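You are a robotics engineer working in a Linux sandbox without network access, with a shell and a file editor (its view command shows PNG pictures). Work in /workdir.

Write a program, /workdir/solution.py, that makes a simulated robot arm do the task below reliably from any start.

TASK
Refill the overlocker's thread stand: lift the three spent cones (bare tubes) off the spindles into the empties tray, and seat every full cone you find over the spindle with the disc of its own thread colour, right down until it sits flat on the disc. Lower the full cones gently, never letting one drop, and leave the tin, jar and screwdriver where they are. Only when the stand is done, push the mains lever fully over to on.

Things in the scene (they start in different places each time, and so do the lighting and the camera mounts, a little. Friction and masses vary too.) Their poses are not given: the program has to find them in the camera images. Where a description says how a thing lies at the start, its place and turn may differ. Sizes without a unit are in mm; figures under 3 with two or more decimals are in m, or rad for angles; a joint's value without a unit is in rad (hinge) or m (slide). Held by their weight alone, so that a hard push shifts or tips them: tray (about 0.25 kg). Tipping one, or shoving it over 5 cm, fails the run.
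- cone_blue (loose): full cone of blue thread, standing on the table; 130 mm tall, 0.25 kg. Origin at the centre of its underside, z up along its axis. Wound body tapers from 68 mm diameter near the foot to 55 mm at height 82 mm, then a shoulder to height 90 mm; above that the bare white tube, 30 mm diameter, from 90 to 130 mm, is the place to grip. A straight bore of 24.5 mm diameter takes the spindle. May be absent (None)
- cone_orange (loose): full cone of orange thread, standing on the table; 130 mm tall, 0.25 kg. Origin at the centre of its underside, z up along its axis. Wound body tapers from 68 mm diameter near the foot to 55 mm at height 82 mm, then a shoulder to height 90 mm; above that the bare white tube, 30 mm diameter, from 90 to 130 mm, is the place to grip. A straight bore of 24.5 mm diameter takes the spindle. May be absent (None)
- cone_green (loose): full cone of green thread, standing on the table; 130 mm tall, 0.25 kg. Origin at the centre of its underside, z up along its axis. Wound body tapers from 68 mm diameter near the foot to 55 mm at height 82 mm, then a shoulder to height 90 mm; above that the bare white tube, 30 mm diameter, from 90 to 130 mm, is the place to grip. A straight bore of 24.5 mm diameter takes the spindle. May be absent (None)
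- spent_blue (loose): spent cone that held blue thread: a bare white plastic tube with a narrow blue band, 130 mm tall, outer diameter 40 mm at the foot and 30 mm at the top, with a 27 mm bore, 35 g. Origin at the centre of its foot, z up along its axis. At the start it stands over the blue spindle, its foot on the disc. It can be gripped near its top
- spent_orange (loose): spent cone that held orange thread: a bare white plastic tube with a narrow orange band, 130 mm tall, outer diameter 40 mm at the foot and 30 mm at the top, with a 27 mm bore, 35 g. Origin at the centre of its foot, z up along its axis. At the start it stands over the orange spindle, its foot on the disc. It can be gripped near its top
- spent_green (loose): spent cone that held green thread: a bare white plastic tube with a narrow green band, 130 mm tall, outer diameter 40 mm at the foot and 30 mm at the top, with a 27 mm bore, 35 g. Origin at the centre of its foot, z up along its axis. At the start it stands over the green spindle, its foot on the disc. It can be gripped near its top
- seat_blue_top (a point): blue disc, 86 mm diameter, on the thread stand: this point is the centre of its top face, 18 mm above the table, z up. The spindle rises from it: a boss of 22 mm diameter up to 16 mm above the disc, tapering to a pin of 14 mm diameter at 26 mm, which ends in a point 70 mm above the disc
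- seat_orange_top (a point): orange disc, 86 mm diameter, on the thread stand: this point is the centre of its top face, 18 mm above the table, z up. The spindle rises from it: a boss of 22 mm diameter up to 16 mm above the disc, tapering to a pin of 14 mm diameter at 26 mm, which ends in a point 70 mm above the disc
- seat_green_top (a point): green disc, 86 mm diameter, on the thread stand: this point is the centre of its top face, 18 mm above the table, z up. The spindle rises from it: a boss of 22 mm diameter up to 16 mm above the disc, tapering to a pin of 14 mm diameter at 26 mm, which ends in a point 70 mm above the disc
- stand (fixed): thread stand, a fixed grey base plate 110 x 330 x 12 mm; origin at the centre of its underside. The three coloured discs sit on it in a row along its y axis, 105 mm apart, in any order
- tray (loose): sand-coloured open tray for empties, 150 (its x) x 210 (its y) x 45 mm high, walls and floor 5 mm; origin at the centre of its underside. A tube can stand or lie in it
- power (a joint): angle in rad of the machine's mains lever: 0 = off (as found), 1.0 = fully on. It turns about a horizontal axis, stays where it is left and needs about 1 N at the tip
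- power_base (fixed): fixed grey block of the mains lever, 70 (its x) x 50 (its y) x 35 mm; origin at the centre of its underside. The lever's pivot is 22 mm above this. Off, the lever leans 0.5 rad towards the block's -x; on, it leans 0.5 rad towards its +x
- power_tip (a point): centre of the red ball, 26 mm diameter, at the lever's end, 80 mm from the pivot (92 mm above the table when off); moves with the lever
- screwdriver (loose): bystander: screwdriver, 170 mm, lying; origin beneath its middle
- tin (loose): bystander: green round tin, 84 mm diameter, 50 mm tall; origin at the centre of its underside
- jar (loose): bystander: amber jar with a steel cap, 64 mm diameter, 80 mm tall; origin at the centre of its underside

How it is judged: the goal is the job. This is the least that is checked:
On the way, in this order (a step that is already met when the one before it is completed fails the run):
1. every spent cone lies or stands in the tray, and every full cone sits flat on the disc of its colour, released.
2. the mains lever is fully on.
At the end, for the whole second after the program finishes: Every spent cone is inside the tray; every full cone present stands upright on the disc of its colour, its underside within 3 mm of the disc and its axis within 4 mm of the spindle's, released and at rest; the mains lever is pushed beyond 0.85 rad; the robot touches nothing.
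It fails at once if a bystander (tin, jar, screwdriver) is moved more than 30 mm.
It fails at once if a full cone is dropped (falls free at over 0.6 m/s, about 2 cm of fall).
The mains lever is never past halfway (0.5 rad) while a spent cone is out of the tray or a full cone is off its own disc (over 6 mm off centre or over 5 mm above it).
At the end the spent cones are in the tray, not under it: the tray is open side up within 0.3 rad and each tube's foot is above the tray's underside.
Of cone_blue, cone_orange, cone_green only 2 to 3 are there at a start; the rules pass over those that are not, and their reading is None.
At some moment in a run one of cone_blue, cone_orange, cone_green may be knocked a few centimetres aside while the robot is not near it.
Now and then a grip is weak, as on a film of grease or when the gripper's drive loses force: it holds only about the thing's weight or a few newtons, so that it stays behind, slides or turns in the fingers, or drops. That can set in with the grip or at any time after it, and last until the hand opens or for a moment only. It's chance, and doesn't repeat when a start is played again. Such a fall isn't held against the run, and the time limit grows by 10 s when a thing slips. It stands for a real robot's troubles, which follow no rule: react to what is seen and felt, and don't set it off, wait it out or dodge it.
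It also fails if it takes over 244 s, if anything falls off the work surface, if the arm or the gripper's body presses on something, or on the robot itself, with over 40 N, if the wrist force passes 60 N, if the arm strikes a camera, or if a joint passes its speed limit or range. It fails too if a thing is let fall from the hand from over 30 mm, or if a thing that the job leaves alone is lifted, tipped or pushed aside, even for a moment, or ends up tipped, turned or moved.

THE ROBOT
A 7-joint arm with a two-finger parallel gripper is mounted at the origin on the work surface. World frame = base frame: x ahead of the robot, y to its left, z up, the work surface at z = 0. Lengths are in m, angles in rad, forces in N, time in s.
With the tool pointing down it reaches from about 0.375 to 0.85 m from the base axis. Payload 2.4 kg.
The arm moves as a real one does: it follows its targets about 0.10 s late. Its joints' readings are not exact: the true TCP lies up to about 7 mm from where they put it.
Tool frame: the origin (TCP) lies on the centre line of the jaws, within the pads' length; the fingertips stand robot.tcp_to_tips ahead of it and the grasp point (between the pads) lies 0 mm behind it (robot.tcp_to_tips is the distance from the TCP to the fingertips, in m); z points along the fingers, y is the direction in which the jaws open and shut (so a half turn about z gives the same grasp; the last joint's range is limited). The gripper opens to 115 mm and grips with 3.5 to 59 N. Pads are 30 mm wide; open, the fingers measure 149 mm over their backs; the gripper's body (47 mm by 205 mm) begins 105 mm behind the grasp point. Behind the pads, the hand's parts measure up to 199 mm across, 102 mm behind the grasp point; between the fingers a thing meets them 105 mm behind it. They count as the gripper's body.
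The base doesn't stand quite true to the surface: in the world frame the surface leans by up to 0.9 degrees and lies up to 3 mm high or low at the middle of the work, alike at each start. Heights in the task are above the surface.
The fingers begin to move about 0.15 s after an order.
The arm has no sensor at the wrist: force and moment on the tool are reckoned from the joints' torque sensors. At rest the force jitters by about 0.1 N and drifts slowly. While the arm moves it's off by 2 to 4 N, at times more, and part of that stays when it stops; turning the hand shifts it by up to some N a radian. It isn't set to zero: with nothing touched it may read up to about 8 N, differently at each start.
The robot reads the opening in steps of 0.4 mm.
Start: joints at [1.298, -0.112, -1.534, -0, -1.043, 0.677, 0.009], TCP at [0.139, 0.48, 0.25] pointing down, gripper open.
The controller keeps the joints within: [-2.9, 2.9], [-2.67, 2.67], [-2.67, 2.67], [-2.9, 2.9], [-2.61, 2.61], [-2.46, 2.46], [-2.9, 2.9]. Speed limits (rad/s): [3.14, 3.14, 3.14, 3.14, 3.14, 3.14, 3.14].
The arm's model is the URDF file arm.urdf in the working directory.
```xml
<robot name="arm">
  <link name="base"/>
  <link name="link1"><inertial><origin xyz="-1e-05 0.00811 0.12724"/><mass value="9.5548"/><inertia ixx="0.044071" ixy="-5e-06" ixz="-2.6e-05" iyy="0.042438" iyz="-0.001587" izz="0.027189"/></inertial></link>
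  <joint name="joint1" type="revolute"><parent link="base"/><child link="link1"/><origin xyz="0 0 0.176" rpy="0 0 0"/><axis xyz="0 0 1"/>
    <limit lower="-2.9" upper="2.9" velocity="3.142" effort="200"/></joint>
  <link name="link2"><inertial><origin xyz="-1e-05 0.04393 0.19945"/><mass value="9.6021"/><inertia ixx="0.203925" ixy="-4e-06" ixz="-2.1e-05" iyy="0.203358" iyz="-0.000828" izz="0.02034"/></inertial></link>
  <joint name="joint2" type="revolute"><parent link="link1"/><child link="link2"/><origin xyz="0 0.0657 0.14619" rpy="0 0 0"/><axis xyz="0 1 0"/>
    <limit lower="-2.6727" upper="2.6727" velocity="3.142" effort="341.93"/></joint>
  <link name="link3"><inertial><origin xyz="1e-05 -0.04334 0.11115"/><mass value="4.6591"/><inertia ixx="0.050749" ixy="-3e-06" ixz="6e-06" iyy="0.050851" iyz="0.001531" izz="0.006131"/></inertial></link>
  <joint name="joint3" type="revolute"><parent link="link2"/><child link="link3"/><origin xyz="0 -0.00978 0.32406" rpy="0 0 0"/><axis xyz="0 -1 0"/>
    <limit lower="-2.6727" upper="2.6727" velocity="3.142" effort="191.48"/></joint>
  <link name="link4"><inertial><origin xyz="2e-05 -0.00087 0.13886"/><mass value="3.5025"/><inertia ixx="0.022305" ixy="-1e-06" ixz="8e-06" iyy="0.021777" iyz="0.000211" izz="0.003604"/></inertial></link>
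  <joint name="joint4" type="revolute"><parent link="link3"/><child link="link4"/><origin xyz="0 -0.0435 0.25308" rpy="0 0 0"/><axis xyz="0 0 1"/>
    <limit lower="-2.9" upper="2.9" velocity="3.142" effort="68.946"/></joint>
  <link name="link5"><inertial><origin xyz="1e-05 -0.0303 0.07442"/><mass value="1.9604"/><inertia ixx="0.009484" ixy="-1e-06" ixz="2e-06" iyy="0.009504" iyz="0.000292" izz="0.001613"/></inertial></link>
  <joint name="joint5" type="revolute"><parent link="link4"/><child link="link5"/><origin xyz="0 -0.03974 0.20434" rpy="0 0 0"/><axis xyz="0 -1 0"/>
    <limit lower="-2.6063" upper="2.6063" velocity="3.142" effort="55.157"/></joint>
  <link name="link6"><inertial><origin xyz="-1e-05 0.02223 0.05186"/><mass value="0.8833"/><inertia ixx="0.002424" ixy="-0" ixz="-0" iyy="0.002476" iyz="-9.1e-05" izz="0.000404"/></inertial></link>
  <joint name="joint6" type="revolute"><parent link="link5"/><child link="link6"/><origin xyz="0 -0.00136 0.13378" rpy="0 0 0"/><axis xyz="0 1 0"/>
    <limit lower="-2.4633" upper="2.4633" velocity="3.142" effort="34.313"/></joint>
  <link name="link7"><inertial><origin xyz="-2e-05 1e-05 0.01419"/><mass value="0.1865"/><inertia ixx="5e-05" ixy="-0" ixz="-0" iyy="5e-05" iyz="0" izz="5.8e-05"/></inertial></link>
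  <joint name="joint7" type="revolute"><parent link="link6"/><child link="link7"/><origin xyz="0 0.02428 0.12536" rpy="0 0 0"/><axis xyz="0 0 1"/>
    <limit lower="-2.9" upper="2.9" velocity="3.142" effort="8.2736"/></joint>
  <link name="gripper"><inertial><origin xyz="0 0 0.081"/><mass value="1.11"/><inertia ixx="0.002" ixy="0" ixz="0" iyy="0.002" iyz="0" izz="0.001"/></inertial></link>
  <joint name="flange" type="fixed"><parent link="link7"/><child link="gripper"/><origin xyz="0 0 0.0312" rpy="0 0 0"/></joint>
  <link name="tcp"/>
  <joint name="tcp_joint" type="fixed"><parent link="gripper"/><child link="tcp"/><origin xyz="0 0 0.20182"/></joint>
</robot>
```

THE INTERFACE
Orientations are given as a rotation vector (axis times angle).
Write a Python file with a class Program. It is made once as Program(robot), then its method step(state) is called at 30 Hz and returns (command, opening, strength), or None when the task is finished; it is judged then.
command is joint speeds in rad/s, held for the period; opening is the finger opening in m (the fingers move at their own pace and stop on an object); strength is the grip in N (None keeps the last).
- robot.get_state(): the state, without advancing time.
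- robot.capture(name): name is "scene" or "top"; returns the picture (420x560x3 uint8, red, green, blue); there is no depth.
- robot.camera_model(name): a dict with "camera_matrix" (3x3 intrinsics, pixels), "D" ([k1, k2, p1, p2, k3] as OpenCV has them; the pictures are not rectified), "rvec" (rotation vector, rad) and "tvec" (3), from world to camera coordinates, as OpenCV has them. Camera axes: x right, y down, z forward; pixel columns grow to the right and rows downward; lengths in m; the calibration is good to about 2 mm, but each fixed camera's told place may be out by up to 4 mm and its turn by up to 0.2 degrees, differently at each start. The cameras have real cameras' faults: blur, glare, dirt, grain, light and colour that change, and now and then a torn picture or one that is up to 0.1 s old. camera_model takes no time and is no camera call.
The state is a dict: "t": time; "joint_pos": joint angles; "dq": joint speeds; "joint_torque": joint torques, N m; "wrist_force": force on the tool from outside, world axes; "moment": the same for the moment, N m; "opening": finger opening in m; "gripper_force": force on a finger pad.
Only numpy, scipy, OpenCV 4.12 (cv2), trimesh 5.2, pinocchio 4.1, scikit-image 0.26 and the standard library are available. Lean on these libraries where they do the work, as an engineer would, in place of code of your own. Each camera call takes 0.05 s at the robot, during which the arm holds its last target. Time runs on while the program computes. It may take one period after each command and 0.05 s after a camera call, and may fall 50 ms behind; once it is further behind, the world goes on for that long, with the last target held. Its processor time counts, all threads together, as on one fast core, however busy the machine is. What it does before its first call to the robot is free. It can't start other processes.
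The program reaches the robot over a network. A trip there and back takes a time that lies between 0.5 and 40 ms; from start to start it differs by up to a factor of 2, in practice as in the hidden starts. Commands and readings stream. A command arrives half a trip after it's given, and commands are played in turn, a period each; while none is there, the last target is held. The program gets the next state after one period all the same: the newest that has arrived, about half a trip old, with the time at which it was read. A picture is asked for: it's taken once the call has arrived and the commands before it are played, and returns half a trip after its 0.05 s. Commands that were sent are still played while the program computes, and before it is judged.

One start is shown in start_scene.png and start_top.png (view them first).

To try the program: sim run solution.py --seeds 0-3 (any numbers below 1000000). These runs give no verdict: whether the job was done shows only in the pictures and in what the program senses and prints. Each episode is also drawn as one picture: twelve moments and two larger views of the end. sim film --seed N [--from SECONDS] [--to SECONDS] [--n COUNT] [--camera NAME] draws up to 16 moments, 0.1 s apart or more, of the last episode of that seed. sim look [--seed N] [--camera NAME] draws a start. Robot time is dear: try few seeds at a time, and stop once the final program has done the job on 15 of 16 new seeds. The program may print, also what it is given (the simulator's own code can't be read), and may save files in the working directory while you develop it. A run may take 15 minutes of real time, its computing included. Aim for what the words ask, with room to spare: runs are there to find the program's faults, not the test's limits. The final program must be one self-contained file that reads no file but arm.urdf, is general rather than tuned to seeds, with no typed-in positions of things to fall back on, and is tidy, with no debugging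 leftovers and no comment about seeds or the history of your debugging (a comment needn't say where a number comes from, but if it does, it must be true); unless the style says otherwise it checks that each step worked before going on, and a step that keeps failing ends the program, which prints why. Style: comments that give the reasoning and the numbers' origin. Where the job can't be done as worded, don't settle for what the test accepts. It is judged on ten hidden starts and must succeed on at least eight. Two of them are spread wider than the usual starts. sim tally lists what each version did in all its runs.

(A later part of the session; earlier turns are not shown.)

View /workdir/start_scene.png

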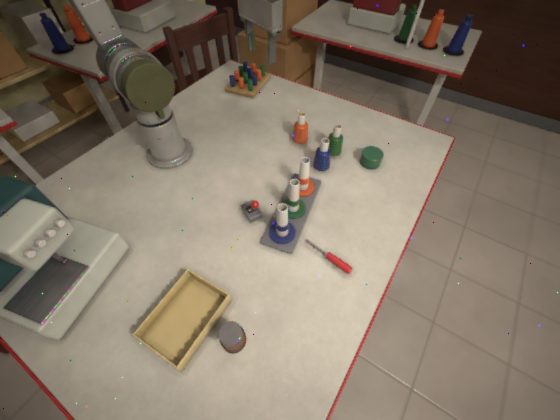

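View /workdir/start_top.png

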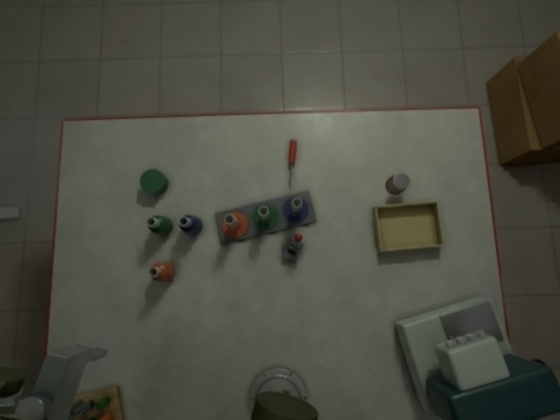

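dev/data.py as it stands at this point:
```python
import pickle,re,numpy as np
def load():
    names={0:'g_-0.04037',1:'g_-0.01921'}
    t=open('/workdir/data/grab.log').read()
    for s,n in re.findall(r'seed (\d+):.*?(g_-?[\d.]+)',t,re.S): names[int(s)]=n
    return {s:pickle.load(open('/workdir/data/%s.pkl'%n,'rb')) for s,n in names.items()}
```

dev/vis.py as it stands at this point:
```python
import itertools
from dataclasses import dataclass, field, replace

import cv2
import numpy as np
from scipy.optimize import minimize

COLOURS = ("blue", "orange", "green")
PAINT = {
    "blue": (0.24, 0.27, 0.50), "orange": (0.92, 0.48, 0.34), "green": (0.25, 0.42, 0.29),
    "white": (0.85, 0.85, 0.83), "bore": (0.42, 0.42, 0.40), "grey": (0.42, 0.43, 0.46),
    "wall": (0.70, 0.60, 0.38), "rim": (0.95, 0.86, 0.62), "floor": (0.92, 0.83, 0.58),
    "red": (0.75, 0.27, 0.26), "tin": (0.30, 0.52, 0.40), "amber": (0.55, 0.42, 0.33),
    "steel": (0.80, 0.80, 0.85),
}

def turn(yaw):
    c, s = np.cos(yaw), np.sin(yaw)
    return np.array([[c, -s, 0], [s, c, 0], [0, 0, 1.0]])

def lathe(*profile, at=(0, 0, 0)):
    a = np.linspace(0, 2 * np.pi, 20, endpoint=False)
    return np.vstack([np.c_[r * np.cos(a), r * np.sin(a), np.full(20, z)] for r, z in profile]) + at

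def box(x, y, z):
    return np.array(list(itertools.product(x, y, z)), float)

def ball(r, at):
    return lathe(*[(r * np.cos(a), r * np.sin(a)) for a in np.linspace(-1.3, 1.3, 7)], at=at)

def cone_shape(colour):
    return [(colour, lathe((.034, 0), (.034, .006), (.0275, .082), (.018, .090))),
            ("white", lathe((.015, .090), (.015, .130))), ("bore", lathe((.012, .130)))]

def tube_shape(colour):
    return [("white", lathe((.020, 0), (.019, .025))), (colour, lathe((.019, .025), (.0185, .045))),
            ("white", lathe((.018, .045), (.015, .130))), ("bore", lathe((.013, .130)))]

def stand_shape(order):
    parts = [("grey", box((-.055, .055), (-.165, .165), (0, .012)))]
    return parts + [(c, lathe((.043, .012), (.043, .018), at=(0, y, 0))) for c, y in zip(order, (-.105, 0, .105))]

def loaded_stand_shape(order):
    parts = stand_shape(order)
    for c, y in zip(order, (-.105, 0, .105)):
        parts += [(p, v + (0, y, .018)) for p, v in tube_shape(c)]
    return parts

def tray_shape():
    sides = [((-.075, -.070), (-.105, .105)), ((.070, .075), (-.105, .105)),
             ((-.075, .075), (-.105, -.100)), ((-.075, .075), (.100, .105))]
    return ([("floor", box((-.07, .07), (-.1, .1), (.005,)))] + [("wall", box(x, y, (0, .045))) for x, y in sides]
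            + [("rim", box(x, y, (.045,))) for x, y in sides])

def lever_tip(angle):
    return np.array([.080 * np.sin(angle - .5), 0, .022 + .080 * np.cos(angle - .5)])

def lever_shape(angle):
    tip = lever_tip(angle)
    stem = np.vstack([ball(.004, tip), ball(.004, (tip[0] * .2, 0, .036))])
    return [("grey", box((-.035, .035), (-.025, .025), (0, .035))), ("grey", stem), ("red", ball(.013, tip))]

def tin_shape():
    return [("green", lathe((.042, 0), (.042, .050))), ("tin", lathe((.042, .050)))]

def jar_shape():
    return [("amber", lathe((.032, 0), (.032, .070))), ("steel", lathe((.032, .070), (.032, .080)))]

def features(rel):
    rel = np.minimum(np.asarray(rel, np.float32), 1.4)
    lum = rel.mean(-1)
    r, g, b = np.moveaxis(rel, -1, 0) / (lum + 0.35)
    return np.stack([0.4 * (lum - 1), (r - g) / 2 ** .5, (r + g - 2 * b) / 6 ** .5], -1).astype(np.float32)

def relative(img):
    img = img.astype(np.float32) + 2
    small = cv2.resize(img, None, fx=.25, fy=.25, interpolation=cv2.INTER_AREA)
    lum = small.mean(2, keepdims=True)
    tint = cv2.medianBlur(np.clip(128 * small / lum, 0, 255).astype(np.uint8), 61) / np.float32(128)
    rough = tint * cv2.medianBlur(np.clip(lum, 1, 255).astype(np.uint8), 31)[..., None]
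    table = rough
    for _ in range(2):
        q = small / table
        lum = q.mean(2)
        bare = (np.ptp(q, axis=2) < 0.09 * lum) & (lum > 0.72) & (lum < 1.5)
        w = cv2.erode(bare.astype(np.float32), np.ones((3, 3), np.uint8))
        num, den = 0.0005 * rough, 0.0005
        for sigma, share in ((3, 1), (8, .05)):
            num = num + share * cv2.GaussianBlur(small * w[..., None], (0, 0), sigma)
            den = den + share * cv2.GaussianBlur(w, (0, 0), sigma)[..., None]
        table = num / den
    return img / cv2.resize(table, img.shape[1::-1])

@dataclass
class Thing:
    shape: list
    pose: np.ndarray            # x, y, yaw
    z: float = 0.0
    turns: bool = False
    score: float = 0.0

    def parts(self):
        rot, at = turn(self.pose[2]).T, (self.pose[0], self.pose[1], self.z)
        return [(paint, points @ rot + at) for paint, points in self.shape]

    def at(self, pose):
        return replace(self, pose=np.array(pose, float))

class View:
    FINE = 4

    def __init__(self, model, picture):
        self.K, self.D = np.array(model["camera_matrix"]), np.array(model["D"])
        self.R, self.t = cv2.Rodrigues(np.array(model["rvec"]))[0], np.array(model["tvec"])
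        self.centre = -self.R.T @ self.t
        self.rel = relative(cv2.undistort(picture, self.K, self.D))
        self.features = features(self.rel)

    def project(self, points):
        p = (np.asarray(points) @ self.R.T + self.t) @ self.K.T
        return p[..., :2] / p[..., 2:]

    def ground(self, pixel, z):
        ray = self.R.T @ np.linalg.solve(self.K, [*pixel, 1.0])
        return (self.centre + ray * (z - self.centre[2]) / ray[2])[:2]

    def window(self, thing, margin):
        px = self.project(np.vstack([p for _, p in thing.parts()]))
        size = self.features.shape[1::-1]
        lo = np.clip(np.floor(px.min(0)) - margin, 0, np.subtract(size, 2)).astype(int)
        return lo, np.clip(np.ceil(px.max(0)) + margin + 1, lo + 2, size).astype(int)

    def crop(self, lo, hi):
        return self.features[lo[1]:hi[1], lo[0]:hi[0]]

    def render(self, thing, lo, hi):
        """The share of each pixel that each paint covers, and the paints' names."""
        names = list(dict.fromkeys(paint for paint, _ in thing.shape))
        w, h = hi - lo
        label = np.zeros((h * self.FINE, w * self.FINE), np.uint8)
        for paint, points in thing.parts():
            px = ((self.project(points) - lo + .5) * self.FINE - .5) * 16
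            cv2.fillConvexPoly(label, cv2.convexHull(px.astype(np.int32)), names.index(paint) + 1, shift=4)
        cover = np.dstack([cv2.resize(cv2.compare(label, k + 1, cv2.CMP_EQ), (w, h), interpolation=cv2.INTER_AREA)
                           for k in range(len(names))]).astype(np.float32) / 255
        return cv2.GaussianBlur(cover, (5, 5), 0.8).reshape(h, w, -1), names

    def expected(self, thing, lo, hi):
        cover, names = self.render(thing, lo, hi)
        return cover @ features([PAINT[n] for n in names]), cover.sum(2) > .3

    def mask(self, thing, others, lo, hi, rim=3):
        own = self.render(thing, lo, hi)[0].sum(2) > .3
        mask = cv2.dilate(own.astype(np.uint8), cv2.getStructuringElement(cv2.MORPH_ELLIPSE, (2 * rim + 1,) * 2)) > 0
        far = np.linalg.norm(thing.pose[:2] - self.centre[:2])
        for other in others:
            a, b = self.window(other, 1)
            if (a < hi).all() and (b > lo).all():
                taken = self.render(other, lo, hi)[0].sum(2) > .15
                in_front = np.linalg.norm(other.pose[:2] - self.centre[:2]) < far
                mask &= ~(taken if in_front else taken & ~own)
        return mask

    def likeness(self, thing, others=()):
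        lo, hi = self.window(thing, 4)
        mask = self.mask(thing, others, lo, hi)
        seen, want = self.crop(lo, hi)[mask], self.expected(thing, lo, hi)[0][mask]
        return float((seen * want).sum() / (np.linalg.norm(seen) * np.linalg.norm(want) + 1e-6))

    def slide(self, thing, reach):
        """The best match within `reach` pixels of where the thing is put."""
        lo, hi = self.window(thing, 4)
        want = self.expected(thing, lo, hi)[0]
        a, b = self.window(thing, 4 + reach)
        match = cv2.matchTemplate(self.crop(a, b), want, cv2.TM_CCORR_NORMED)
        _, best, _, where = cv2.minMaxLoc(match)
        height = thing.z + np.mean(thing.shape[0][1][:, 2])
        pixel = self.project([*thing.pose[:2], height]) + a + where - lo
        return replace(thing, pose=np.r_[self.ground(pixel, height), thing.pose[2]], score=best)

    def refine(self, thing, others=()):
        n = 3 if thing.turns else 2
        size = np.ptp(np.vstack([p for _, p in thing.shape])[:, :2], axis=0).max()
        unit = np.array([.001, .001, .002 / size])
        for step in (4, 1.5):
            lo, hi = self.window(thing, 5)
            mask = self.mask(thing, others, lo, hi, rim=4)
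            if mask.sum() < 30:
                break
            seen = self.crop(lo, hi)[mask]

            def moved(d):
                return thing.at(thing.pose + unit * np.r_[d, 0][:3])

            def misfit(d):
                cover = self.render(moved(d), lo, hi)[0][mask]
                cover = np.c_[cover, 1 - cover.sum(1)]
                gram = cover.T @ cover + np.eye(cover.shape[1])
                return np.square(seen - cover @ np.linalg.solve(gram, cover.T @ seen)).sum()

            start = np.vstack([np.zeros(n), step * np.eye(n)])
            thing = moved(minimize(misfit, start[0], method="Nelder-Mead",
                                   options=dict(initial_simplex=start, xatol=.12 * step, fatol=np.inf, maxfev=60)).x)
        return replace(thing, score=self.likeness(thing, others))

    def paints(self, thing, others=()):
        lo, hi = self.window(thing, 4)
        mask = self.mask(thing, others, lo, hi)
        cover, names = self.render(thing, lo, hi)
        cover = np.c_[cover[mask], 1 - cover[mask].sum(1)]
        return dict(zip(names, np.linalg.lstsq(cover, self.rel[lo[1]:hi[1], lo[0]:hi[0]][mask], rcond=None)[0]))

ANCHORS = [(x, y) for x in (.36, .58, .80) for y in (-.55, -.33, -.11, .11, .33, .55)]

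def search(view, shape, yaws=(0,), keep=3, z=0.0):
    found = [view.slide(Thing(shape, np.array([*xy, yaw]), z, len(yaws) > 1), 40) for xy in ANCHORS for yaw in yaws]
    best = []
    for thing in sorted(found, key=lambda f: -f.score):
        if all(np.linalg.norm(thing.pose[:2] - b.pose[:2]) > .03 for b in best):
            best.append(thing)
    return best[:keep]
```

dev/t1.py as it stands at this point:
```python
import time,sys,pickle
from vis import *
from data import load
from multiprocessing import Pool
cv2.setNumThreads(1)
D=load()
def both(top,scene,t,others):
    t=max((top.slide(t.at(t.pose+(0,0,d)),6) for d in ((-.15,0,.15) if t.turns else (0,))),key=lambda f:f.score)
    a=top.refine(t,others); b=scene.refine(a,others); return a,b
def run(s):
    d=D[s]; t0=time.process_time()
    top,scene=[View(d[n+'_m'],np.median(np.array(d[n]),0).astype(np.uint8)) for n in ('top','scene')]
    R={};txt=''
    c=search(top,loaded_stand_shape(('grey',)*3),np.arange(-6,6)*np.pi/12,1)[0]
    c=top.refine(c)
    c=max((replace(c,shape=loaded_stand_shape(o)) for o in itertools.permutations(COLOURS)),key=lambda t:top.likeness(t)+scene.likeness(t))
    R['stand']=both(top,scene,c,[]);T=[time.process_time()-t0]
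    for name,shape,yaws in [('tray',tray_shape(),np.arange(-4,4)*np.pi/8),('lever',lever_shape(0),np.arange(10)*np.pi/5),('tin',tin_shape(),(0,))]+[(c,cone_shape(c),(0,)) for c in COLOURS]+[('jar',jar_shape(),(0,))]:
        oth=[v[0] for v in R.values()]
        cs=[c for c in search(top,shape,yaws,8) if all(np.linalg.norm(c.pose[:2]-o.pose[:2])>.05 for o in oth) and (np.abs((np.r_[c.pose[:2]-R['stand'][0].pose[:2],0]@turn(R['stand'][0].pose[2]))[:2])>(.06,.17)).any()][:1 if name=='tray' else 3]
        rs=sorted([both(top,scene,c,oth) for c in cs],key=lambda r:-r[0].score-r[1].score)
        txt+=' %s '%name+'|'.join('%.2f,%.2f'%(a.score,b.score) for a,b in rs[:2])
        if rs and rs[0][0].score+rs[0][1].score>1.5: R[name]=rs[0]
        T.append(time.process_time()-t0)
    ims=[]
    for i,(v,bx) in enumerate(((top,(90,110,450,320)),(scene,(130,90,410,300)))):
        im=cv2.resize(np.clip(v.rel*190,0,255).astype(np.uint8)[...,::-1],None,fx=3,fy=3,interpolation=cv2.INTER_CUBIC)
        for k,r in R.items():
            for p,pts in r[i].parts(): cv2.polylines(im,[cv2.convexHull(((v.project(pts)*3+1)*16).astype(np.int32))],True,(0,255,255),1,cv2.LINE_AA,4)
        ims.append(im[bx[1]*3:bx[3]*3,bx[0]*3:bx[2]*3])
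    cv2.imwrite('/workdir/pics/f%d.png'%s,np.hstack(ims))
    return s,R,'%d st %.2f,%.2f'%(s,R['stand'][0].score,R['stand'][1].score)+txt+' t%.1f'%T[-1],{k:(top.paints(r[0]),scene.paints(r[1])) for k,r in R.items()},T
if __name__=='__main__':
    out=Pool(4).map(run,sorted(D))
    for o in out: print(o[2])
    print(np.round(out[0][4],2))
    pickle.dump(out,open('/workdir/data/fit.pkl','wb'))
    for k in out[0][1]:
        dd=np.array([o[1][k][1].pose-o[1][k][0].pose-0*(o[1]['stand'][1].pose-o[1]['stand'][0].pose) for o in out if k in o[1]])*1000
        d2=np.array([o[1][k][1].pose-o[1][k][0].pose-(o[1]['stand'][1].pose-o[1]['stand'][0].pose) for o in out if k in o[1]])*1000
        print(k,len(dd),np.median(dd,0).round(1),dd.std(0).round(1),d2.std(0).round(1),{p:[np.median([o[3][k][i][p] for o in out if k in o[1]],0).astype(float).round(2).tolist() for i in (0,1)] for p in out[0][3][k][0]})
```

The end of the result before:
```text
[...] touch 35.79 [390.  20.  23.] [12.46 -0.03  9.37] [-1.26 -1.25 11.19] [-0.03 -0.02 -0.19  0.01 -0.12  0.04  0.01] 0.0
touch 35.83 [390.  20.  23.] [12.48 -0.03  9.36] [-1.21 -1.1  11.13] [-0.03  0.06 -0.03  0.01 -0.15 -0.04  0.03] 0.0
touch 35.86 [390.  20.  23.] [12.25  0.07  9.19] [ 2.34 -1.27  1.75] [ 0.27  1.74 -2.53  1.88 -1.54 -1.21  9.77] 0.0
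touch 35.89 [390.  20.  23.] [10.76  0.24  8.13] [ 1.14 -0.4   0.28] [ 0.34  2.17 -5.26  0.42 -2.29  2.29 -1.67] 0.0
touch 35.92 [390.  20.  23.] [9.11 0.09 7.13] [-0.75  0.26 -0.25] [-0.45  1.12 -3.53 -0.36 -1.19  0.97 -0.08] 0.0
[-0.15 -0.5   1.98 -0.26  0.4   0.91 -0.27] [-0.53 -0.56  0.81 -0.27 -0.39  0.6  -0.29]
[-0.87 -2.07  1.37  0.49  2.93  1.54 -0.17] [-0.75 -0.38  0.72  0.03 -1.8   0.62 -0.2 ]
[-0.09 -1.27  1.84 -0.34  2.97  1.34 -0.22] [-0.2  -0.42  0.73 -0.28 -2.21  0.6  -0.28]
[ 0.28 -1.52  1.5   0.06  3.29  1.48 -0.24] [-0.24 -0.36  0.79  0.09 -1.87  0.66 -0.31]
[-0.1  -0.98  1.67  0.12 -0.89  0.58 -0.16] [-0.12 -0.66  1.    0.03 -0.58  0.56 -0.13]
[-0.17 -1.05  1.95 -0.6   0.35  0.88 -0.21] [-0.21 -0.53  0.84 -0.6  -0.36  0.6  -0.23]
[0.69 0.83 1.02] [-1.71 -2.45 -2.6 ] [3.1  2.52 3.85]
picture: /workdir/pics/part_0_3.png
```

```bash
cd /workdir; sim film --seed 3 --from 27.5 --to 29 --n 1 --camera scene; sim film --seed 3 --from 35 --to 43.5 --n 2 --camera scene; python3 -c "
import cv2,glob
for f in glob.glob('pics/part*'): print(f,cv2.imread(f).shape)"
```

View /workdir/pics/film_34_3.png

```text
picture: /workdir/pics/part_1_3.png
picture: /workdir/pics/part_2_3.png
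pics/part_2_3.png (450, 1200, 3)
pics/part_0_3.png (900, 1200, 3)
pics/part_1_3.png (450, 1200, 3)
```

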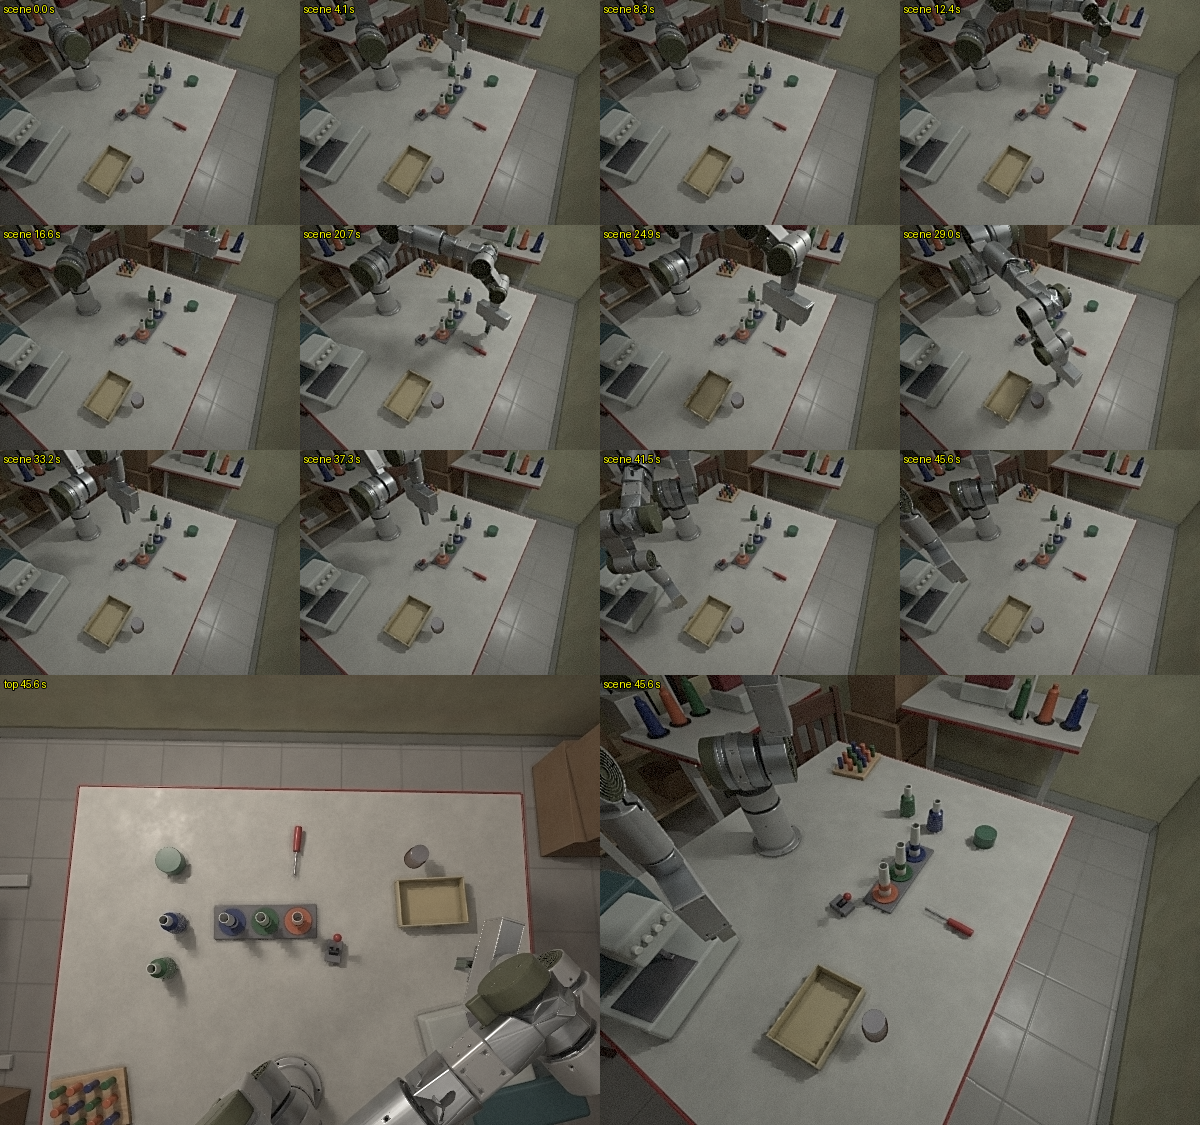

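```bash
cd /workdir; cat > dev/p_vision.py <<'E'
import itertools
from dataclasses import dataclass, replace

import cv2
import numpy as np
import pinocchio as pin
from scipy.optimize import minimize

COLOURS = ("blue", "orange", "green")
SEATS = (-0.105, 0.0, 0.105)
DISC = 0.018
TALL = 0.130

PAINT = {
    "blue": (0.26, 0.28, 0.49), "orange": (0.85, 0.45, 0.33), "green": (0.27, 0.42, 0.30),
    "white": (0.82, 0.82, 0.81), "bore": (0.45, 0.45, 0.45), "grey": (0.48, 0.48, 0.50),
    "black": (0.22, 0.22, 0.22), "red": (0.73, 0.30, 0.30), "tin": (0.36, 0.55, 0.45),
    "wall": (0.63, 0.56, 0.41), "rim": (0.85, 0.78, 0.60), "floor": (0.89, 0.82, 0.63),
    "amber": (0.55, 0.45, 0.40), "steel": (0.80, 0.80, 0.85),
}


def turn(yaw):
    return pin.rpy.rpyToMatrix(0.0, 0.0, float(yaw))


def lathe(*profile, at=(0, 0, 0)):
    a = np.linspace(0, 2 * np.pi, 20, endpoint=False)
    return np.vstack([np.c_[r * np.cos(a), r * np.sin(a), np.full(20, z)] for r, z in profile]) + at


def box(xs, ys, zs):
    return np.array(list(itertools.product(xs, ys, zs)), float)


def ball(radius, at):
    return lathe(*[(radius * np.cos(a), radius * np.sin(a)) for a in np.linspace(-1.3, 1.3, 7)], at=at)


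def cone_shape(colour):
    return [(colour, lathe((.034, 0), (.034, .006), (.0275, .082), (.018, .090))),
            ("white", lathe((.015, .090), (.015, TALL))), ("bore", lathe((.012, TALL)))]


def tube_shape(colour):
    return [("white", lathe((.020, 0), (.019, .025))), (colour, lathe((.019, .025), (.0185, .045))),
            ("white", lathe((.018, .045), (.015, TALL))), ("bore", lathe((.013, TALL)))]


def spindle_shape(_colour):
    return [("steel", lathe((.011, 0), (.011, .016), (.007, .026))), ("steel", lathe((.007, .026), (.007, .06), (0, .07)))]


def stand_shape(order, loads=(tube_shape,) * 3):
    parts = [("grey", box((-.055, .055), (-.165, .165), (0, .012)))]
    parts += [(c, lathe((.043, .012), (.043, DISC), at=(0, y, 0))) for c, y in zip(order, SEATS)]
    for colour, y, load in reversed(list(zip(order, SEATS, loads))):
        parts += [(paint, points + (0, y, DISC)) for paint, points in load(colour)]
    return parts


def tray_shape():
    sides = [((-.075, -.070), (-.105, .105)), ((.070, .075), (-.105, .105)),
             ((-.075, .075), (-.105, -.100)), ((-.075, .075), (.100, .105))]
    return ([("floor", box((-.07, .07), (-.1, .1), (.005,)))]
            + [("wall", box(x, y, (0, .045))) for x, y in sides]
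            + [("rim", box(x, y, (.045,))) for x, y in sides])


def lever_tip(angle):
    return np.array([.080 * np.sin(angle - .5), 0, .022 + .080 * np.cos(angle - .5)])


def lever_shape(angle):
    tip = lever_tip(angle)
    return [("grey", box((-.035, .035), (-.025, .025), (0, .022))),
            ("black", box((-.007, .007), (-.015, .015), (.022, .032))),
            ("grey", np.vstack([ball(.004, tip), ball(.004, (tip[0] * .2, 0, .036))])),
            ("red", ball(.013, tip))]


def tin_shape():
    return [("green", lathe((.042, 0), (.042, .050))), ("tin", lathe((.042, .050)))]


def jar_shape():
    return [("amber", lathe((.032, 0), (.032, .070))), ("steel", lathe((.032, .070), (.032, .080)))]


def screwdriver_shape():
    return [("grey", box((-.085, 0), (-.003, .003), (.008, .014))),
            ("red", np.vstack([ball(.012, (.010, 0, .012)), ball(.012, (.075, 0, .012))]))]


@dataclass
class Thing:
    shape: list
    pose: np.ndarray  # x, y, z, yaw
    turns: bool = False
    score: float = 0.0

    @property
    def xy(self):
        return self.pose[:2]

    def place(self, local):
        return np.asarray(local) @ turn(self.pose[3]).T + self.pose[:3]

    def local(self, point):
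        return (np.r_[point[:2], self.pose[2]] - self.pose[:3]) @ turn(self.pose[3])

    def parts(self):
        rotation = turn(self.pose[3]).T
        return [(paint, points @ rotation + self.pose[:3]) for paint, points in self.shape]

    def points(self):
        return np.vstack([points for _, points in self.parts()])

    def moved(self, change):
        return replace(self, pose=self.pose + change)

    def footprint(self):
        return cv2.convexHull(self.points()[:, :2].astype(np.float32))

    def distance(self, xy):
        return -cv2.pointPolygonTest(self.footprint(), (float(xy[0]), float(xy[1])), True)


def relative_to_table(picture):
    picture = picture.astype(np.float32) + 2
    small = cv2.resize(picture, None, fx=.25, fy=.25, interpolation=cv2.INTER_AREA)
    light = small.mean(2, keepdims=True)
    tint = cv2.medianBlur(np.clip(128 * small / light, 0, 255).astype(np.uint8), 61) / np.float32(128)
    table = rough = tint * cv2.medianBlur(np.clip(light, 1, 255).astype(np.uint8), 31)[..., None]
    for _ in range(2):
        ratio = small / table
        light = ratio.mean(2)
        bare = (np.ptp(ratio, axis=2) < 0.09 * light) & (light > 0.72) & (light < 1.5)
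        weight = cv2.erode(bare.astype(np.float32), np.ones((3, 3), np.uint8))
        total, count = 0.0005 * rough, 0.0005
        for sigma, share in ((3, 1), (8, .05)):
            total = total + share * cv2.GaussianBlur(small * weight[..., None], (0, 0), sigma)
            count = count + share * cv2.GaussianBlur(weight, (0, 0), sigma)[..., None]
        table = total / count
    return picture / cv2.resize(table, picture.shape[1::-1])


def features(relative):
    relative = np.minimum(np.asarray(relative, np.float32), 1.4)
    light = relative.mean(-1)
    r, g, b = np.moveaxis(relative, -1, 0) / (light + 0.35)
    return np.stack([0.3 * (light - 1), (r - g) / 2 ** .5, (r + g - 2 * b) / 6 ** .5], -1).astype(np.float32)


class View:
    FINE = 4

    def __init__(self, model, pictures, shift):
        self.K = np.array(model["camera_matrix"])
        self.R = cv2.Rodrigues(np.array(model["rvec"]))[0]
        self.centre = shift - self.R.T @ np.array(model["tvec"])
        picture = np.median(pictures, axis=0).astype(np.uint8)
        self.relative = relative_to_table(cv2.undistort(picture, self.K, np.array(model["D"])))
        self.features = features(self.relative)

    def project(self, points):
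        p = (np.asarray(points) - self.centre) @ (self.K @ self.R).T
        return p[..., :2] / p[..., 2:]

    def ground(self, pixel, z):
        ray = self.R.T @ np.linalg.solve(self.K, [*pixel, 1.0])
        return (self.centre + ray * (z - self.centre[2]) / ray[2])[:2]

    def window(self, points, margin):
        pixels = self.project(points)
        size = self.features.shape[1::-1]
        lo = np.clip(np.floor(pixels.min(0)) - margin, 0, np.subtract(size, 2)).astype(int)
        return lo, np.clip(np.ceil(pixels.max(0)) + margin + 1, lo + 2, size).astype(int)

    def crop(self, lo, hi):
        return self.features[lo[1]:hi[1], lo[0]:hi[0]]

    def render(self, thing, lo, hi):
        names = list(dict.fromkeys(paint for paint, _ in thing.shape))
        w, h = hi - lo
        label = np.zeros((h * self.FINE, w * self.FINE), np.uint8)
        for paint, points in thing.parts():
            pixels = ((self.project(points) - lo + .5) * self.FINE - .5) * 16
            cv2.fillConvexPoly(label, cv2.convexHull(pixels.astype(np.int32)), names.index(paint) + 1, shift=4)
        cover = np.dstack([cv2.resize(cv2.compare(label, k + 1, cv2.CMP_EQ), (w, h), interpolation=cv2.INTER_AREA)
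                           for k in range(len(names))]).astype(np.float32) / 255
        return cv2.GaussianBlur(cover, (5, 5), 0.8).reshape(h, w, -1), names

    def expected(self, thing, lo, hi):
        cover, names = self.render(thing, lo, hi)
        return cover @ features([PAINT[name] for name in names])

    def patch(self, thing, others):
        lo, hi = self.window(thing.points(), 5)
        own = self.render(thing, lo, hi)[0].sum(2) > .3
        mask = cv2.dilate(own.astype(np.uint8), cv2.getStructuringElement(cv2.MORPH_ELLIPSE, (7, 7))) > 0
        for other in others:
            a, b = self.window(other.points(), 1)
            if (a < hi).all() and (b > lo).all():
                taken = self.render(other, lo, hi)[0].sum(2) > .15
                in_front = np.linalg.norm(other.xy - self.centre[:2]) < np.linalg.norm(thing.xy - self.centre[:2])
                mask &= ~(taken if in_front else taken & ~own)
        return lo, hi, mask

    def likeness(self, thing, others=(), patch=None):
        lo, hi, mask = patch or self.patch(thing, others)
        if mask.sum() < 30:
            return 0.0
        seen, wanted = self.crop(lo, hi)[mask], self.expected(thing, lo, hi)[mask]
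        seen, wanted = seen - seen.mean(0), wanted - wanted.mean(0)
        return float((seen * wanted).sum() / (np.linalg.norm(seen) * np.linalg.norm(wanted) + 1e-6))

    def misfit(self, thing, patch):
        lo, hi, mask = patch
        seen, cover = self.crop(lo, hi)[mask], self.render(thing, lo, hi)[0][mask]
        cover = np.c_[cover, 1 - cover.sum(1)]
        paints = np.linalg.solve(cover.T @ cover + np.eye(cover.shape[1]), cover.T @ seen)
        return np.log(np.square(seen - cover @ paints).sum() + 1e-6)

    def slide(self, thing, reach, keep=1):
        points = thing.points()
        lo, hi = self.window(points, 4)
        a, b = self.window(points, 4 + reach)
        match = cv2.matchTemplate(self.crop(a, b), self.expected(thing, lo, hi), cv2.TM_CCOEFF_NORMED)
        middle = thing.place(thing.shape[0][1].mean(0))
        found = []
        for _ in range(keep):
            _, score, _, where = cv2.minMaxLoc(match)
            shift = self.ground(self.project(middle) + a + where - lo, middle[2]) - middle[:2]
            found.append(replace(thing.moved(np.r_[shift, 0, 0]), score=score))
            cv2.circle(match, where, 10, -1.0, -1)
        return found


def refine(views, thing, others=(), free_height=False):
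    size = np.ptp(thing.points()[:, :2], axis=0).max()
    units = np.diag([.001, .001, .001, .002 / size])[[True, True, free_height, thing.turns]]
    height = thing.pose[2]
    for step in (4, 1.5):
        patches = [view.patch(thing, others) for view in views]

        def cost(change):
            trial = thing.moved(change @ units)
            return (sum(view.misfit(trial, patch) for view, patch in zip(views, patches))
                    + 0.03 * ((trial.pose[2] - height) / .005) ** 2)

        start = np.vstack([np.zeros(len(units)), step * np.eye(len(units))])
        best = minimize(cost, start[0], method="Nelder-Mead",
                        options=dict(initial_simplex=start, xatol=.12 * step, fatol=np.inf, maxfev=80))
        thing = thing.moved(best.x @ units)
    return replace(thing, score=np.mean([view.likeness(thing, others) for view in views]))


def tiles(nx, ny):
    (x0, x1), (y0, y1) = (0.22, 0.94), (-0.68, 0.68)
    xs, ys = np.linspace(x0, x1, 2 * nx + 1)[1::2], np.linspace(y0, y1, 2 * ny + 1)[1::2]
    return list(itertools.product(xs, ys)), int(max((x1 - x0) / nx, (y1 - y0) / ny) / 2 / .0033) + 2


def search(views, shapes, yaws=(0,), others=(), grid=(3, 6), tries=2, z=0.0, free_height=True):
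    top = views[0]
    anchors, reach = tiles(*grid)
    hits = [hit for shape in shapes for xy in anchors for yaw in yaws
            for hit in top.slide(Thing(shape, np.array([*xy, z, yaw]), len(yaws) > 1), reach, keep=2)]
    distinct = []
    for hit in sorted(hits, key=lambda hit: -hit.score)[:60]:
        if (all(np.linalg.norm(hit.xy - seen.xy) > .03 for seen in distinct)
                and all(other.distance(hit.xy) > .012 for other in others)):
            distinct.append(hit)
    nudges = (0, -(yaws[1] - yaws[0]) / 3, (yaws[1] - yaws[0]) / 3) if len(yaws) > 1 else (0,)
    rated = []
    for hit in distinct[:tries + 3]:
        hit = max((top.slide(hit.moved((0, 0, 0, nudge)), 6)[0] for nudge in nudges), key=lambda hit: hit.score)
        rated.append(replace(hit, score=np.mean([view.likeness(hit, others) for view in views])))
    rated.sort(key=lambda hit: -hit.score)
    return sorted((refine(views, hit, others, free_height) for hit in rated[:tries]), key=lambda hit: -hit.score)


def turns(count, span=2 * np.pi):
    return (np.arange(count) - count // 2) * span / count
E
cat > dev/t2.py <<'E'
import time,sys,pickle
from p_vision import *
from data import load
from multiprocessing import Pool
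cv2.setNumThreads(1)
D=load()
def run(s):
    d=D[s]; t0=time.process_time();T=[]
    V=top,scene=[View(d[n+'_m'],d[n],np.zeros(3)) for n in ('top','scene')]
    R={};txt=''
    c=search(V[:1],[stand_shape(o) for o in itertools.permutations(COLOURS)],turns(12,np.pi),grid=(1,1),tries=1,free_height=False)[0]
    cs=[refine([v],c) for v in V]; mid=(cs[0].pose+cs[1].pose)/2
    for v,c in zip(V,cs): v.centre[:2]+=(mid-c.pose)[:2]
    sc=sorted(sum(v.likeness(Thing(stand_shape(o),mid)) for v in V)/2 for o in itertools.permutations(COLOURS))
    R['stand']=replace(c,pose=mid);T=[time.process_time()-t0]; txt='st %.2f %.2f %.2f|%.2f'%(cs[0].score,cs[1].score,sc[-1],sc[-2])
    for name,shape,yaws,grid,tr in [('tray',tray_shape(),turns(8,np.pi),(1,2),1),('lever',lever_shape(0),turns(12),(2,4),2),('scr',screwdriver_shape(),turns(16),(1,1),1),('tin',tin_shape(),(0,),(3,6),2)]:
        rs=search(V,[shape],yaws,list(R.values()),grid,tr)
        txt+=' %s '%name+'|'.join('%.2f'%a.score for a in rs); R[name]=rs[0]
        T.append(time.process_time()-t0)
    C={c:search(V,[cone_shape(c)],others=list(R.values())) for c in COLOURS}
    for c in COLOURS:
        oth=list(R.values())+[C[k][0] for k in COLOURS if k!=c and C[k][0].score>C[c][0].score]
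        rs=sorted([refine(V,h,oth,False) for h in C[c]],key=lambda h:-h.score)
        txt+=' %s '%c[0]+'|'.join('%.2f,%.2f'%tuple(v.likeness(a,oth) for v in V) for a in rs)
        C[c]=rs
    for c in COLOURS:
        if C[c][0].score>.55:R[c]=C[c][0]
    T.append(time.process_time()-t0)
    rs=search(V,[jar_shape()],others=list(R.values()));R['jar']=rs[0];txt+=' jar '+'|'.join('%.2f'%a.score for a in rs)
    ims=[]
    for i,(v,bx) in enumerate(((top,(90,110,450,320)),(scene,(130,90,410,300)))):
        im=cv2.resize(np.clip(v.relative*190,0,255).astype(np.uint8)[...,::-1],None,fx=3,fy=3,interpolation=cv2.INTER_CUBIC)
        for k,r in R.items():
            for p,pts in r.parts(): cv2.polylines(im,[cv2.convexHull(((v.project(pts)*3+1)*16).astype(np.int32))],True,(0,255,255),1,cv2.LINE_AA,4)
        ims.append(im[bx[1]*3:bx[3]*3,bx[0]*3:bx[2]*3])
    cv2.imwrite('/workdir/pics/f%d.png'%s,np.hstack(ims))
    lv=[refine([v],R['lever'],[R['stand']]).pose[3]-R['lever'].pose[3] for v in V]
    return s,R,'%d '%s+txt+' lv %.2f %.2f %.2f'%(R['lever'].pose[3],*lv),T
if __name__=='__main__':
    out=Pool(4).map(run,sorted(D))
    for o in out: print(o[2])
    print(np.round(out[0][3],2))
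    for k in out[0][1]:
        P=np.array([o[1][k].pose for o in out if k in o[1]]); print(k,len(P),P.min(0).round(3),P.max(0).round(3),(P[:,2].mean()*1e3).round(1),(P[:,2].std()*1e3).round(1))
    print(np.sort([min(np.linalg.norm((o[1]['lever'].place(lever_tip(0))-o[1]['stand'].place((0,y,0)))[:2]) for y in SEATS) for o in out]).round(3))
E
cd dev; OMP_NUM_THREADS=1 python3 t2.py
```

```text
0 st 0.85 0.76 0.80|0.46 tray 0.70 lever 0.80|0.28 scr 0.94 tin 0.77|0.77 b 0.60,0.71|0.59,0.71 o 0.64,0.57|0.34,0.08 g 0.59,0.71|0.13,0.14 jar 0.76|0.30 lv -2.89 -0.00 0.49
1 st 0.95 0.92 0.94|0.71 tray 0.78 lever 0.89|0.89 scr 0.96 tin 0.84|0.56 b 0.77,0.75|0.77,0.75 o 0.83,0.79|0.39,0.47 g 0.70,0.76|0.47,0.27 jar 0.79|0.35 lv 3.29 0.00 0.01
2 st 0.94 0.85 0.90|0.56 tray 0.78 lever 0.78|0.34 scr 0.90 tin 0.57|0.57 b 0.67,0.18|0.67,0.18 o 0.81,0.87|0.81,0.87 g 0.76,0.50|0.49,0.30 jar 0.83|0.54 lv -2.89 -0.01 -0.04
3 st 0.92 0.86 0.89|0.63 tray 0.66 lever 0.86|0.86 scr 0.91 tin 0.50|0.47 b 0.62,0.52|0.31,0.08 o 0.41,0.43|0.42,0.41 g 0.45,0.32|0.02,0.08 jar 0.78|0.65 lv -3.18 0.04 -0.01
4 st 0.94 0.91 0.92|0.61 tray 0.72 lever 0.93|0.22 scr 0.96 tin 0.87|0.87 b 0.84,0.83|0.17,0.16 o 0.84,0.87|0.36,0.24 g 0.79,0.71|0.42,0.22 jar 0.83|0.38 lv -2.99 -0.01 0.03
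5 st 0.94 0.71 0.83|0.59 tray 0.76 lever 0.86|0.29 scr 0.94 tin 0.80|0.80 b 0.40,0.29|0.27,0.27 o 0.71,0.85|0.71,0.85 g 0.74,0.77|0.49,0.31 jar 0.66|0.24 lv -2.80 -0.00 0.06
6 st 0.95 0.93 0.94|0.63 tray 0.71 lever 0.91|0.64 scr 0.97 tin 0.85|0.55 b 0.79,0.76|0.28,0.34 o 0.47,0.31|0.35,0.24 g 0.77,0.75|0.38,0.32 jar 0.79|0.30 lv -2.91 0.00 0.01
7 st 0.93 0.91 0.92|0.63 tray 0.75 lever 0.91|0.65 scr 0.95 tin 0.84|0.83 b 0.27,0.24|0.12,0.25 o 0.82,0.90|0.45,0.32 g 0.81,0.80|0.80,0.80 jar 0.66|0.33 lv -2.77 -0.01 0.01
8 st 0.95 0.89 0.92|0.56 tray 0.72 lever 0.89|0.89 scr 0.92 tin 0.88|0.88 b 0.87,0.88|0.87,0.88 o 0.82,0.90|0.42,0.25 g 0.78,0.74|0.37,0.26 jar 0.81|0.41 lv 2.76 -0.04 0.05
9 st 0.94 0.83 0.89|0.61 tray 0.71 lever 0.88|-0.08 scr 0.86 tin 0.81|0.42 b 0.71,0.67|0.25,0.21 o 0.81,0.88|0.28,0.18 g 0.71,0.76|0.70,0.76 jar 0.85|0.27 lv -3.04 0.02 -0.00
10 st 0.94 0.86 0.90|0.60 tray 0.76 lever 0.87|0.87 scr 0.95 tin 0.83|0.83 b 0.73,0.79|0.72,0.79 o 0.78,0.79|0.34,0.23 g 0.61,0.71|0.27,0.15 jar 0.82|0.20 lv -2.84 0.00 0.01
11 st 0.95 0.90 0.92|0.61 tray 0.70 lever 0.90|0.40 scr 0.95 tin 0.88|0.64 b 0.80,0.76|0.44,0.21 o 0.84,0.93|0.84,0.93 g 0.87,0.82|0.47,0.17 jar 0.71|0.38 lv -3.03 0.00 0.01
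12 st 0.94 0.88 0.91|0.60 tray 0.73 lever 0.91|0.36 scr 0.91 tin 0.89|0.59 b 0.80,0.87|0.34,0.21 o 0.85,0.92|0.33,0.24 g 0.79,0.82|0.35,0.29 jar 0.60|0.45 lv -3.17 -0.09 0.05
13 st 0.93 0.87 0.90|0.59 tray 0.83 lever 0.91|-0.03 scr 0.93 tin 0.77|0.77 b 0.72,0.67|0.20,0.09 o 0.77,0.91|0.33,0.28 g 0.27,0.15|-0.02,0.12 jar 0.76|0.21 lv -2.97 -0.03 0.00
14 st 0.91 0.92 0.92|0.65 tray 0.80 lever 0.91|0.39 scr 0.96 tin 0.83|0.60 b 0.23,0.27|-0.11,0.21 o 0.84,0.91|0.21,0.05 g 0.80,0.77|0.34,0.32 jar 0.71|0.22 lv 3.03 -0.02 0.05
15 st 0.92 0.93 0.93|0.63 tray 0.80 lever 0.93|0.33 scr 0.94 tin 0.89|0.89 b 0.80,0.91|0.25,0.16 o 0.88,0.94|0.34,0.22 g 0.44,0.28|0.41,0.12 jar 0.51|0.30 lv -3.19 -0.02 0.06
16 st 0.93 0.92 0.92|0.64 tray 0.76 lever 0.92|0.92 scr 0.96 tin 0.89|0.88 b 0.84,0.86|0.84,0.86 o 0.43,0.19|0.36,0.01 g 0.79,0.79|0.30,0.25 jar 0.73|0.73 lv 2.97 -0.07 0.07
17 st 0.94 0.70 0.82|0.57 tray 0.75 lever 0.90|0.90 scr 0.92 tin 0.80|0.57 b 0.80,0.79|0.36,0.42 o 0.72,0.86|0.42,0.34 g 0.71,0.77|0.49,0.34 jar 0.71|0.27 lv -3.25 0.00 0.00
18 st 0.95 0.93 0.94|0.62 tray 0.70 lever 0.89|0.89 scr 0.96 tin 0.86|0.86 b 0.29,0.14|0.23,0.09 o 0.82,0.88|-0.15,-0.27 g 0.76,0.65|0.39,0.38 jar 0.79|0.38 lv -2.95 -0.02 0.04
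19 st 0.94 0.94 0.94|0.62 tray 0.79 lever 0.90|0.34 scr 0.95 tin 0.89|0.89 b 0.23,0.21|0.14,0.15 o 0.90,0.93|0.39,0.25 g 0.84,0.83|0.84,0.83 jar 0.68|0.49 lv -3.16 -0.05 0.07
20 st 0.94 0.87 0.90|0.57 tray 0.60 lever 0.84|0.25 scr 0.96 tin 0.79|0.53 b 0.25,0.06|0.11,0.13 o 0.87,0.92|0.35,0.50 g 0.80,0.74|0.44,0.31 jar 0.78|0.46 lv -3.25 -0.01 0.03
21 st 0.90 0.76 0.83|0.57 tray 0.69 lever 0.88|0.21 scr 0.89 tin 0.81|0.81 b 0.20,0.53|0.36,-0.23 o 0.76,0.78|0.48,-0.00 g 0.76,0.81|0.76,0.81 jar 0.66|0.65 lv -2.83 -0.02 0.06
22 st 0.93 0.84 0.88|0.51 tray 0.71 lever 0.81|0.28 scr 0.91 tin 0.62|0.41 b 0.74,0.48|0.33,0.10 o 0.40,0.47|0.29,0.25 g 0.81,0.44|0.81,0.43 jar 0.83|0.38 lv -2.90 0.04 -0.03
23 st 0.87 0.94 0.90|0.59 tray 0.77 lever 0.89|0.30 scr 0.96 tin 0.88|0.88 b 0.76,0.87|0.35,0.02 o 0.84,0.85|0.37,0.22 g 0.78,0.83|-0.01,-0.37 jar 0.73|0.28 lv -2.84 -0.03 0.06
24 st 0.93 0.82 0.87|0.54 tray 0.79 lever 0.87|0.87 scr 0.91 tin 0.69|0.58 b 0.69,0.80|0.08,-0.29 o 0.44,0.27|0.32,0.23 g 0.77,0.79|0.76,0.79 jar 0.77|0.34 lv -2.83 0.00 -0.02
25 st 0.92 0.93 0.92|0.60 tray 0.74 lever 0.91|0.29 scr 0.95 tin 0.87|0.60 b 0.78,0.82|0.78,0.82 o 0.84,0.92|0.37,0.01 g 0.80,0.77|0.27,0.15 jar 0.33|0.30 lv -3.02 -0.06 0.06
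26 st 0.95 0.91 0.93|0.67 tray 0.70 lever 0.91|0.36 scr 0.96 tin 0.83|0.53 b 0.82,0.80|0.30,0.27 o 0.83,0.78|0.36,0.25 g 0.80,0.78|0.08,0.02 jar 0.77|0.12 lv -3.22 -0.00 -0.01
27 st 0.90 0.92 0.91|0.57 tray 0.73 lever 0.92|0.70 scr 0.96 tin 0.81|0.55 b 0.29,0.05|0.15,0.16 o 0.81,0.92|0.32,0.24 g 0.78,0.77|0.39,0.15 jar 0.81|0.30 lv -3.02 0.00 0.00
28 st 0.91 0.93 0.92|0.58 tray 0.65 lever 0.91|0.71 scr 0.95 tin 0.87|0.87 b 0.75,0.84|0.10,0.32 o 0.83,0.93|0.35,0.23 g 0.73,0.82|0.73,0.82 jar 0.66|0.39 lv -3.02 -0.06 0.02
29 st 0.92 0.85 0.88|0.63 tray 0.76 lever 0.89|0.63 scr 0.89 tin 0.52|0.49 b 0.15,0.29|0.20,0.00 o 0.78,0.84|0.50,0.29 g 0.21,0.62|0.46,0.33 jar 0.79|0.40 lv -3.22 0.03 -0.02
30 st 0.94 0.90 0.92|0.67 tray 0.76 lever 0.92|0.30 scr 0.95 tin 0.87|0.56 b 0.88,0.91|0.88,0.90 o 0.87,0.93|0.31,0.24 g 0.84,0.80|0.33,0.11 jar 0.56|0.55 lv -3.29 -0.06 0.04
31 st 0.94 0.92 0.93|0.57 tray 0.62 lever 0.91|0.69 scr 0.95 tin 0.87|0.87 b 0.81,0.83|0.81,0.83 o 0.88,0.91|0.88,0.91 g 0.81,0.81|0.44,0.40 jar 0.67|0.30 lv -3.04 -0.01 0.03
[3.92 4.52 5.29 5.94 6.17 7.43]
stand 32 [ 0.503 -0.126  0.    -0.213] [0.697 0.114 0.    0.197] 0.0 0.0
tray 32 [ 0.375 -0.462 -0.006 -0.2  ] [ 0.601 -0.225  0.005  0.202] -0.5 2.9
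lever 32 [ 0.39  -0.174 -0.007 -3.289] [ 0.539  0.151 -0.     3.291] -2.9 1.4
scr 32 [ 0.709 -0.162 -0.005 -3.182] [0.853 0.118 0.004 0.245] -0.8 2.4
tin 32 [ 0.374  0.322 -0.011  0.   ] [0.732 0.474 0.002 0.   ] -6.6 2.9
blue 22 [ 0.353  0.187 -0.006  0.   ] [0.644 0.492 0.001 0.   ] -2.4 2.1
orange 27 [ 0.348  0.181 -0.004  0.   ] [0.628 0.472 0.002 0.   ] -0.8 1.6
green 28 [ 0.328  0.138 -0.007  0.   ] [0.703 0.499 0.001 0.   ] -2.6 1.8
jar 32 [ 0.637 -0.466  0.001  0.   ] [ 0.966 -0.204  0.013  0.   ] 8.1 3.1
[0.093 0.095 0.095 0.099 0.105 0.113 0.116 0.119 0.128 0.128 0.13  0.131
 0.135 0.135 0.136 0.137 0.139 0.141 0.144 0.145 0.162 0.163 0.166 0.167
 0.169 0.171 0.178 0.184 0.184 0.188 0.192 0.203]
```

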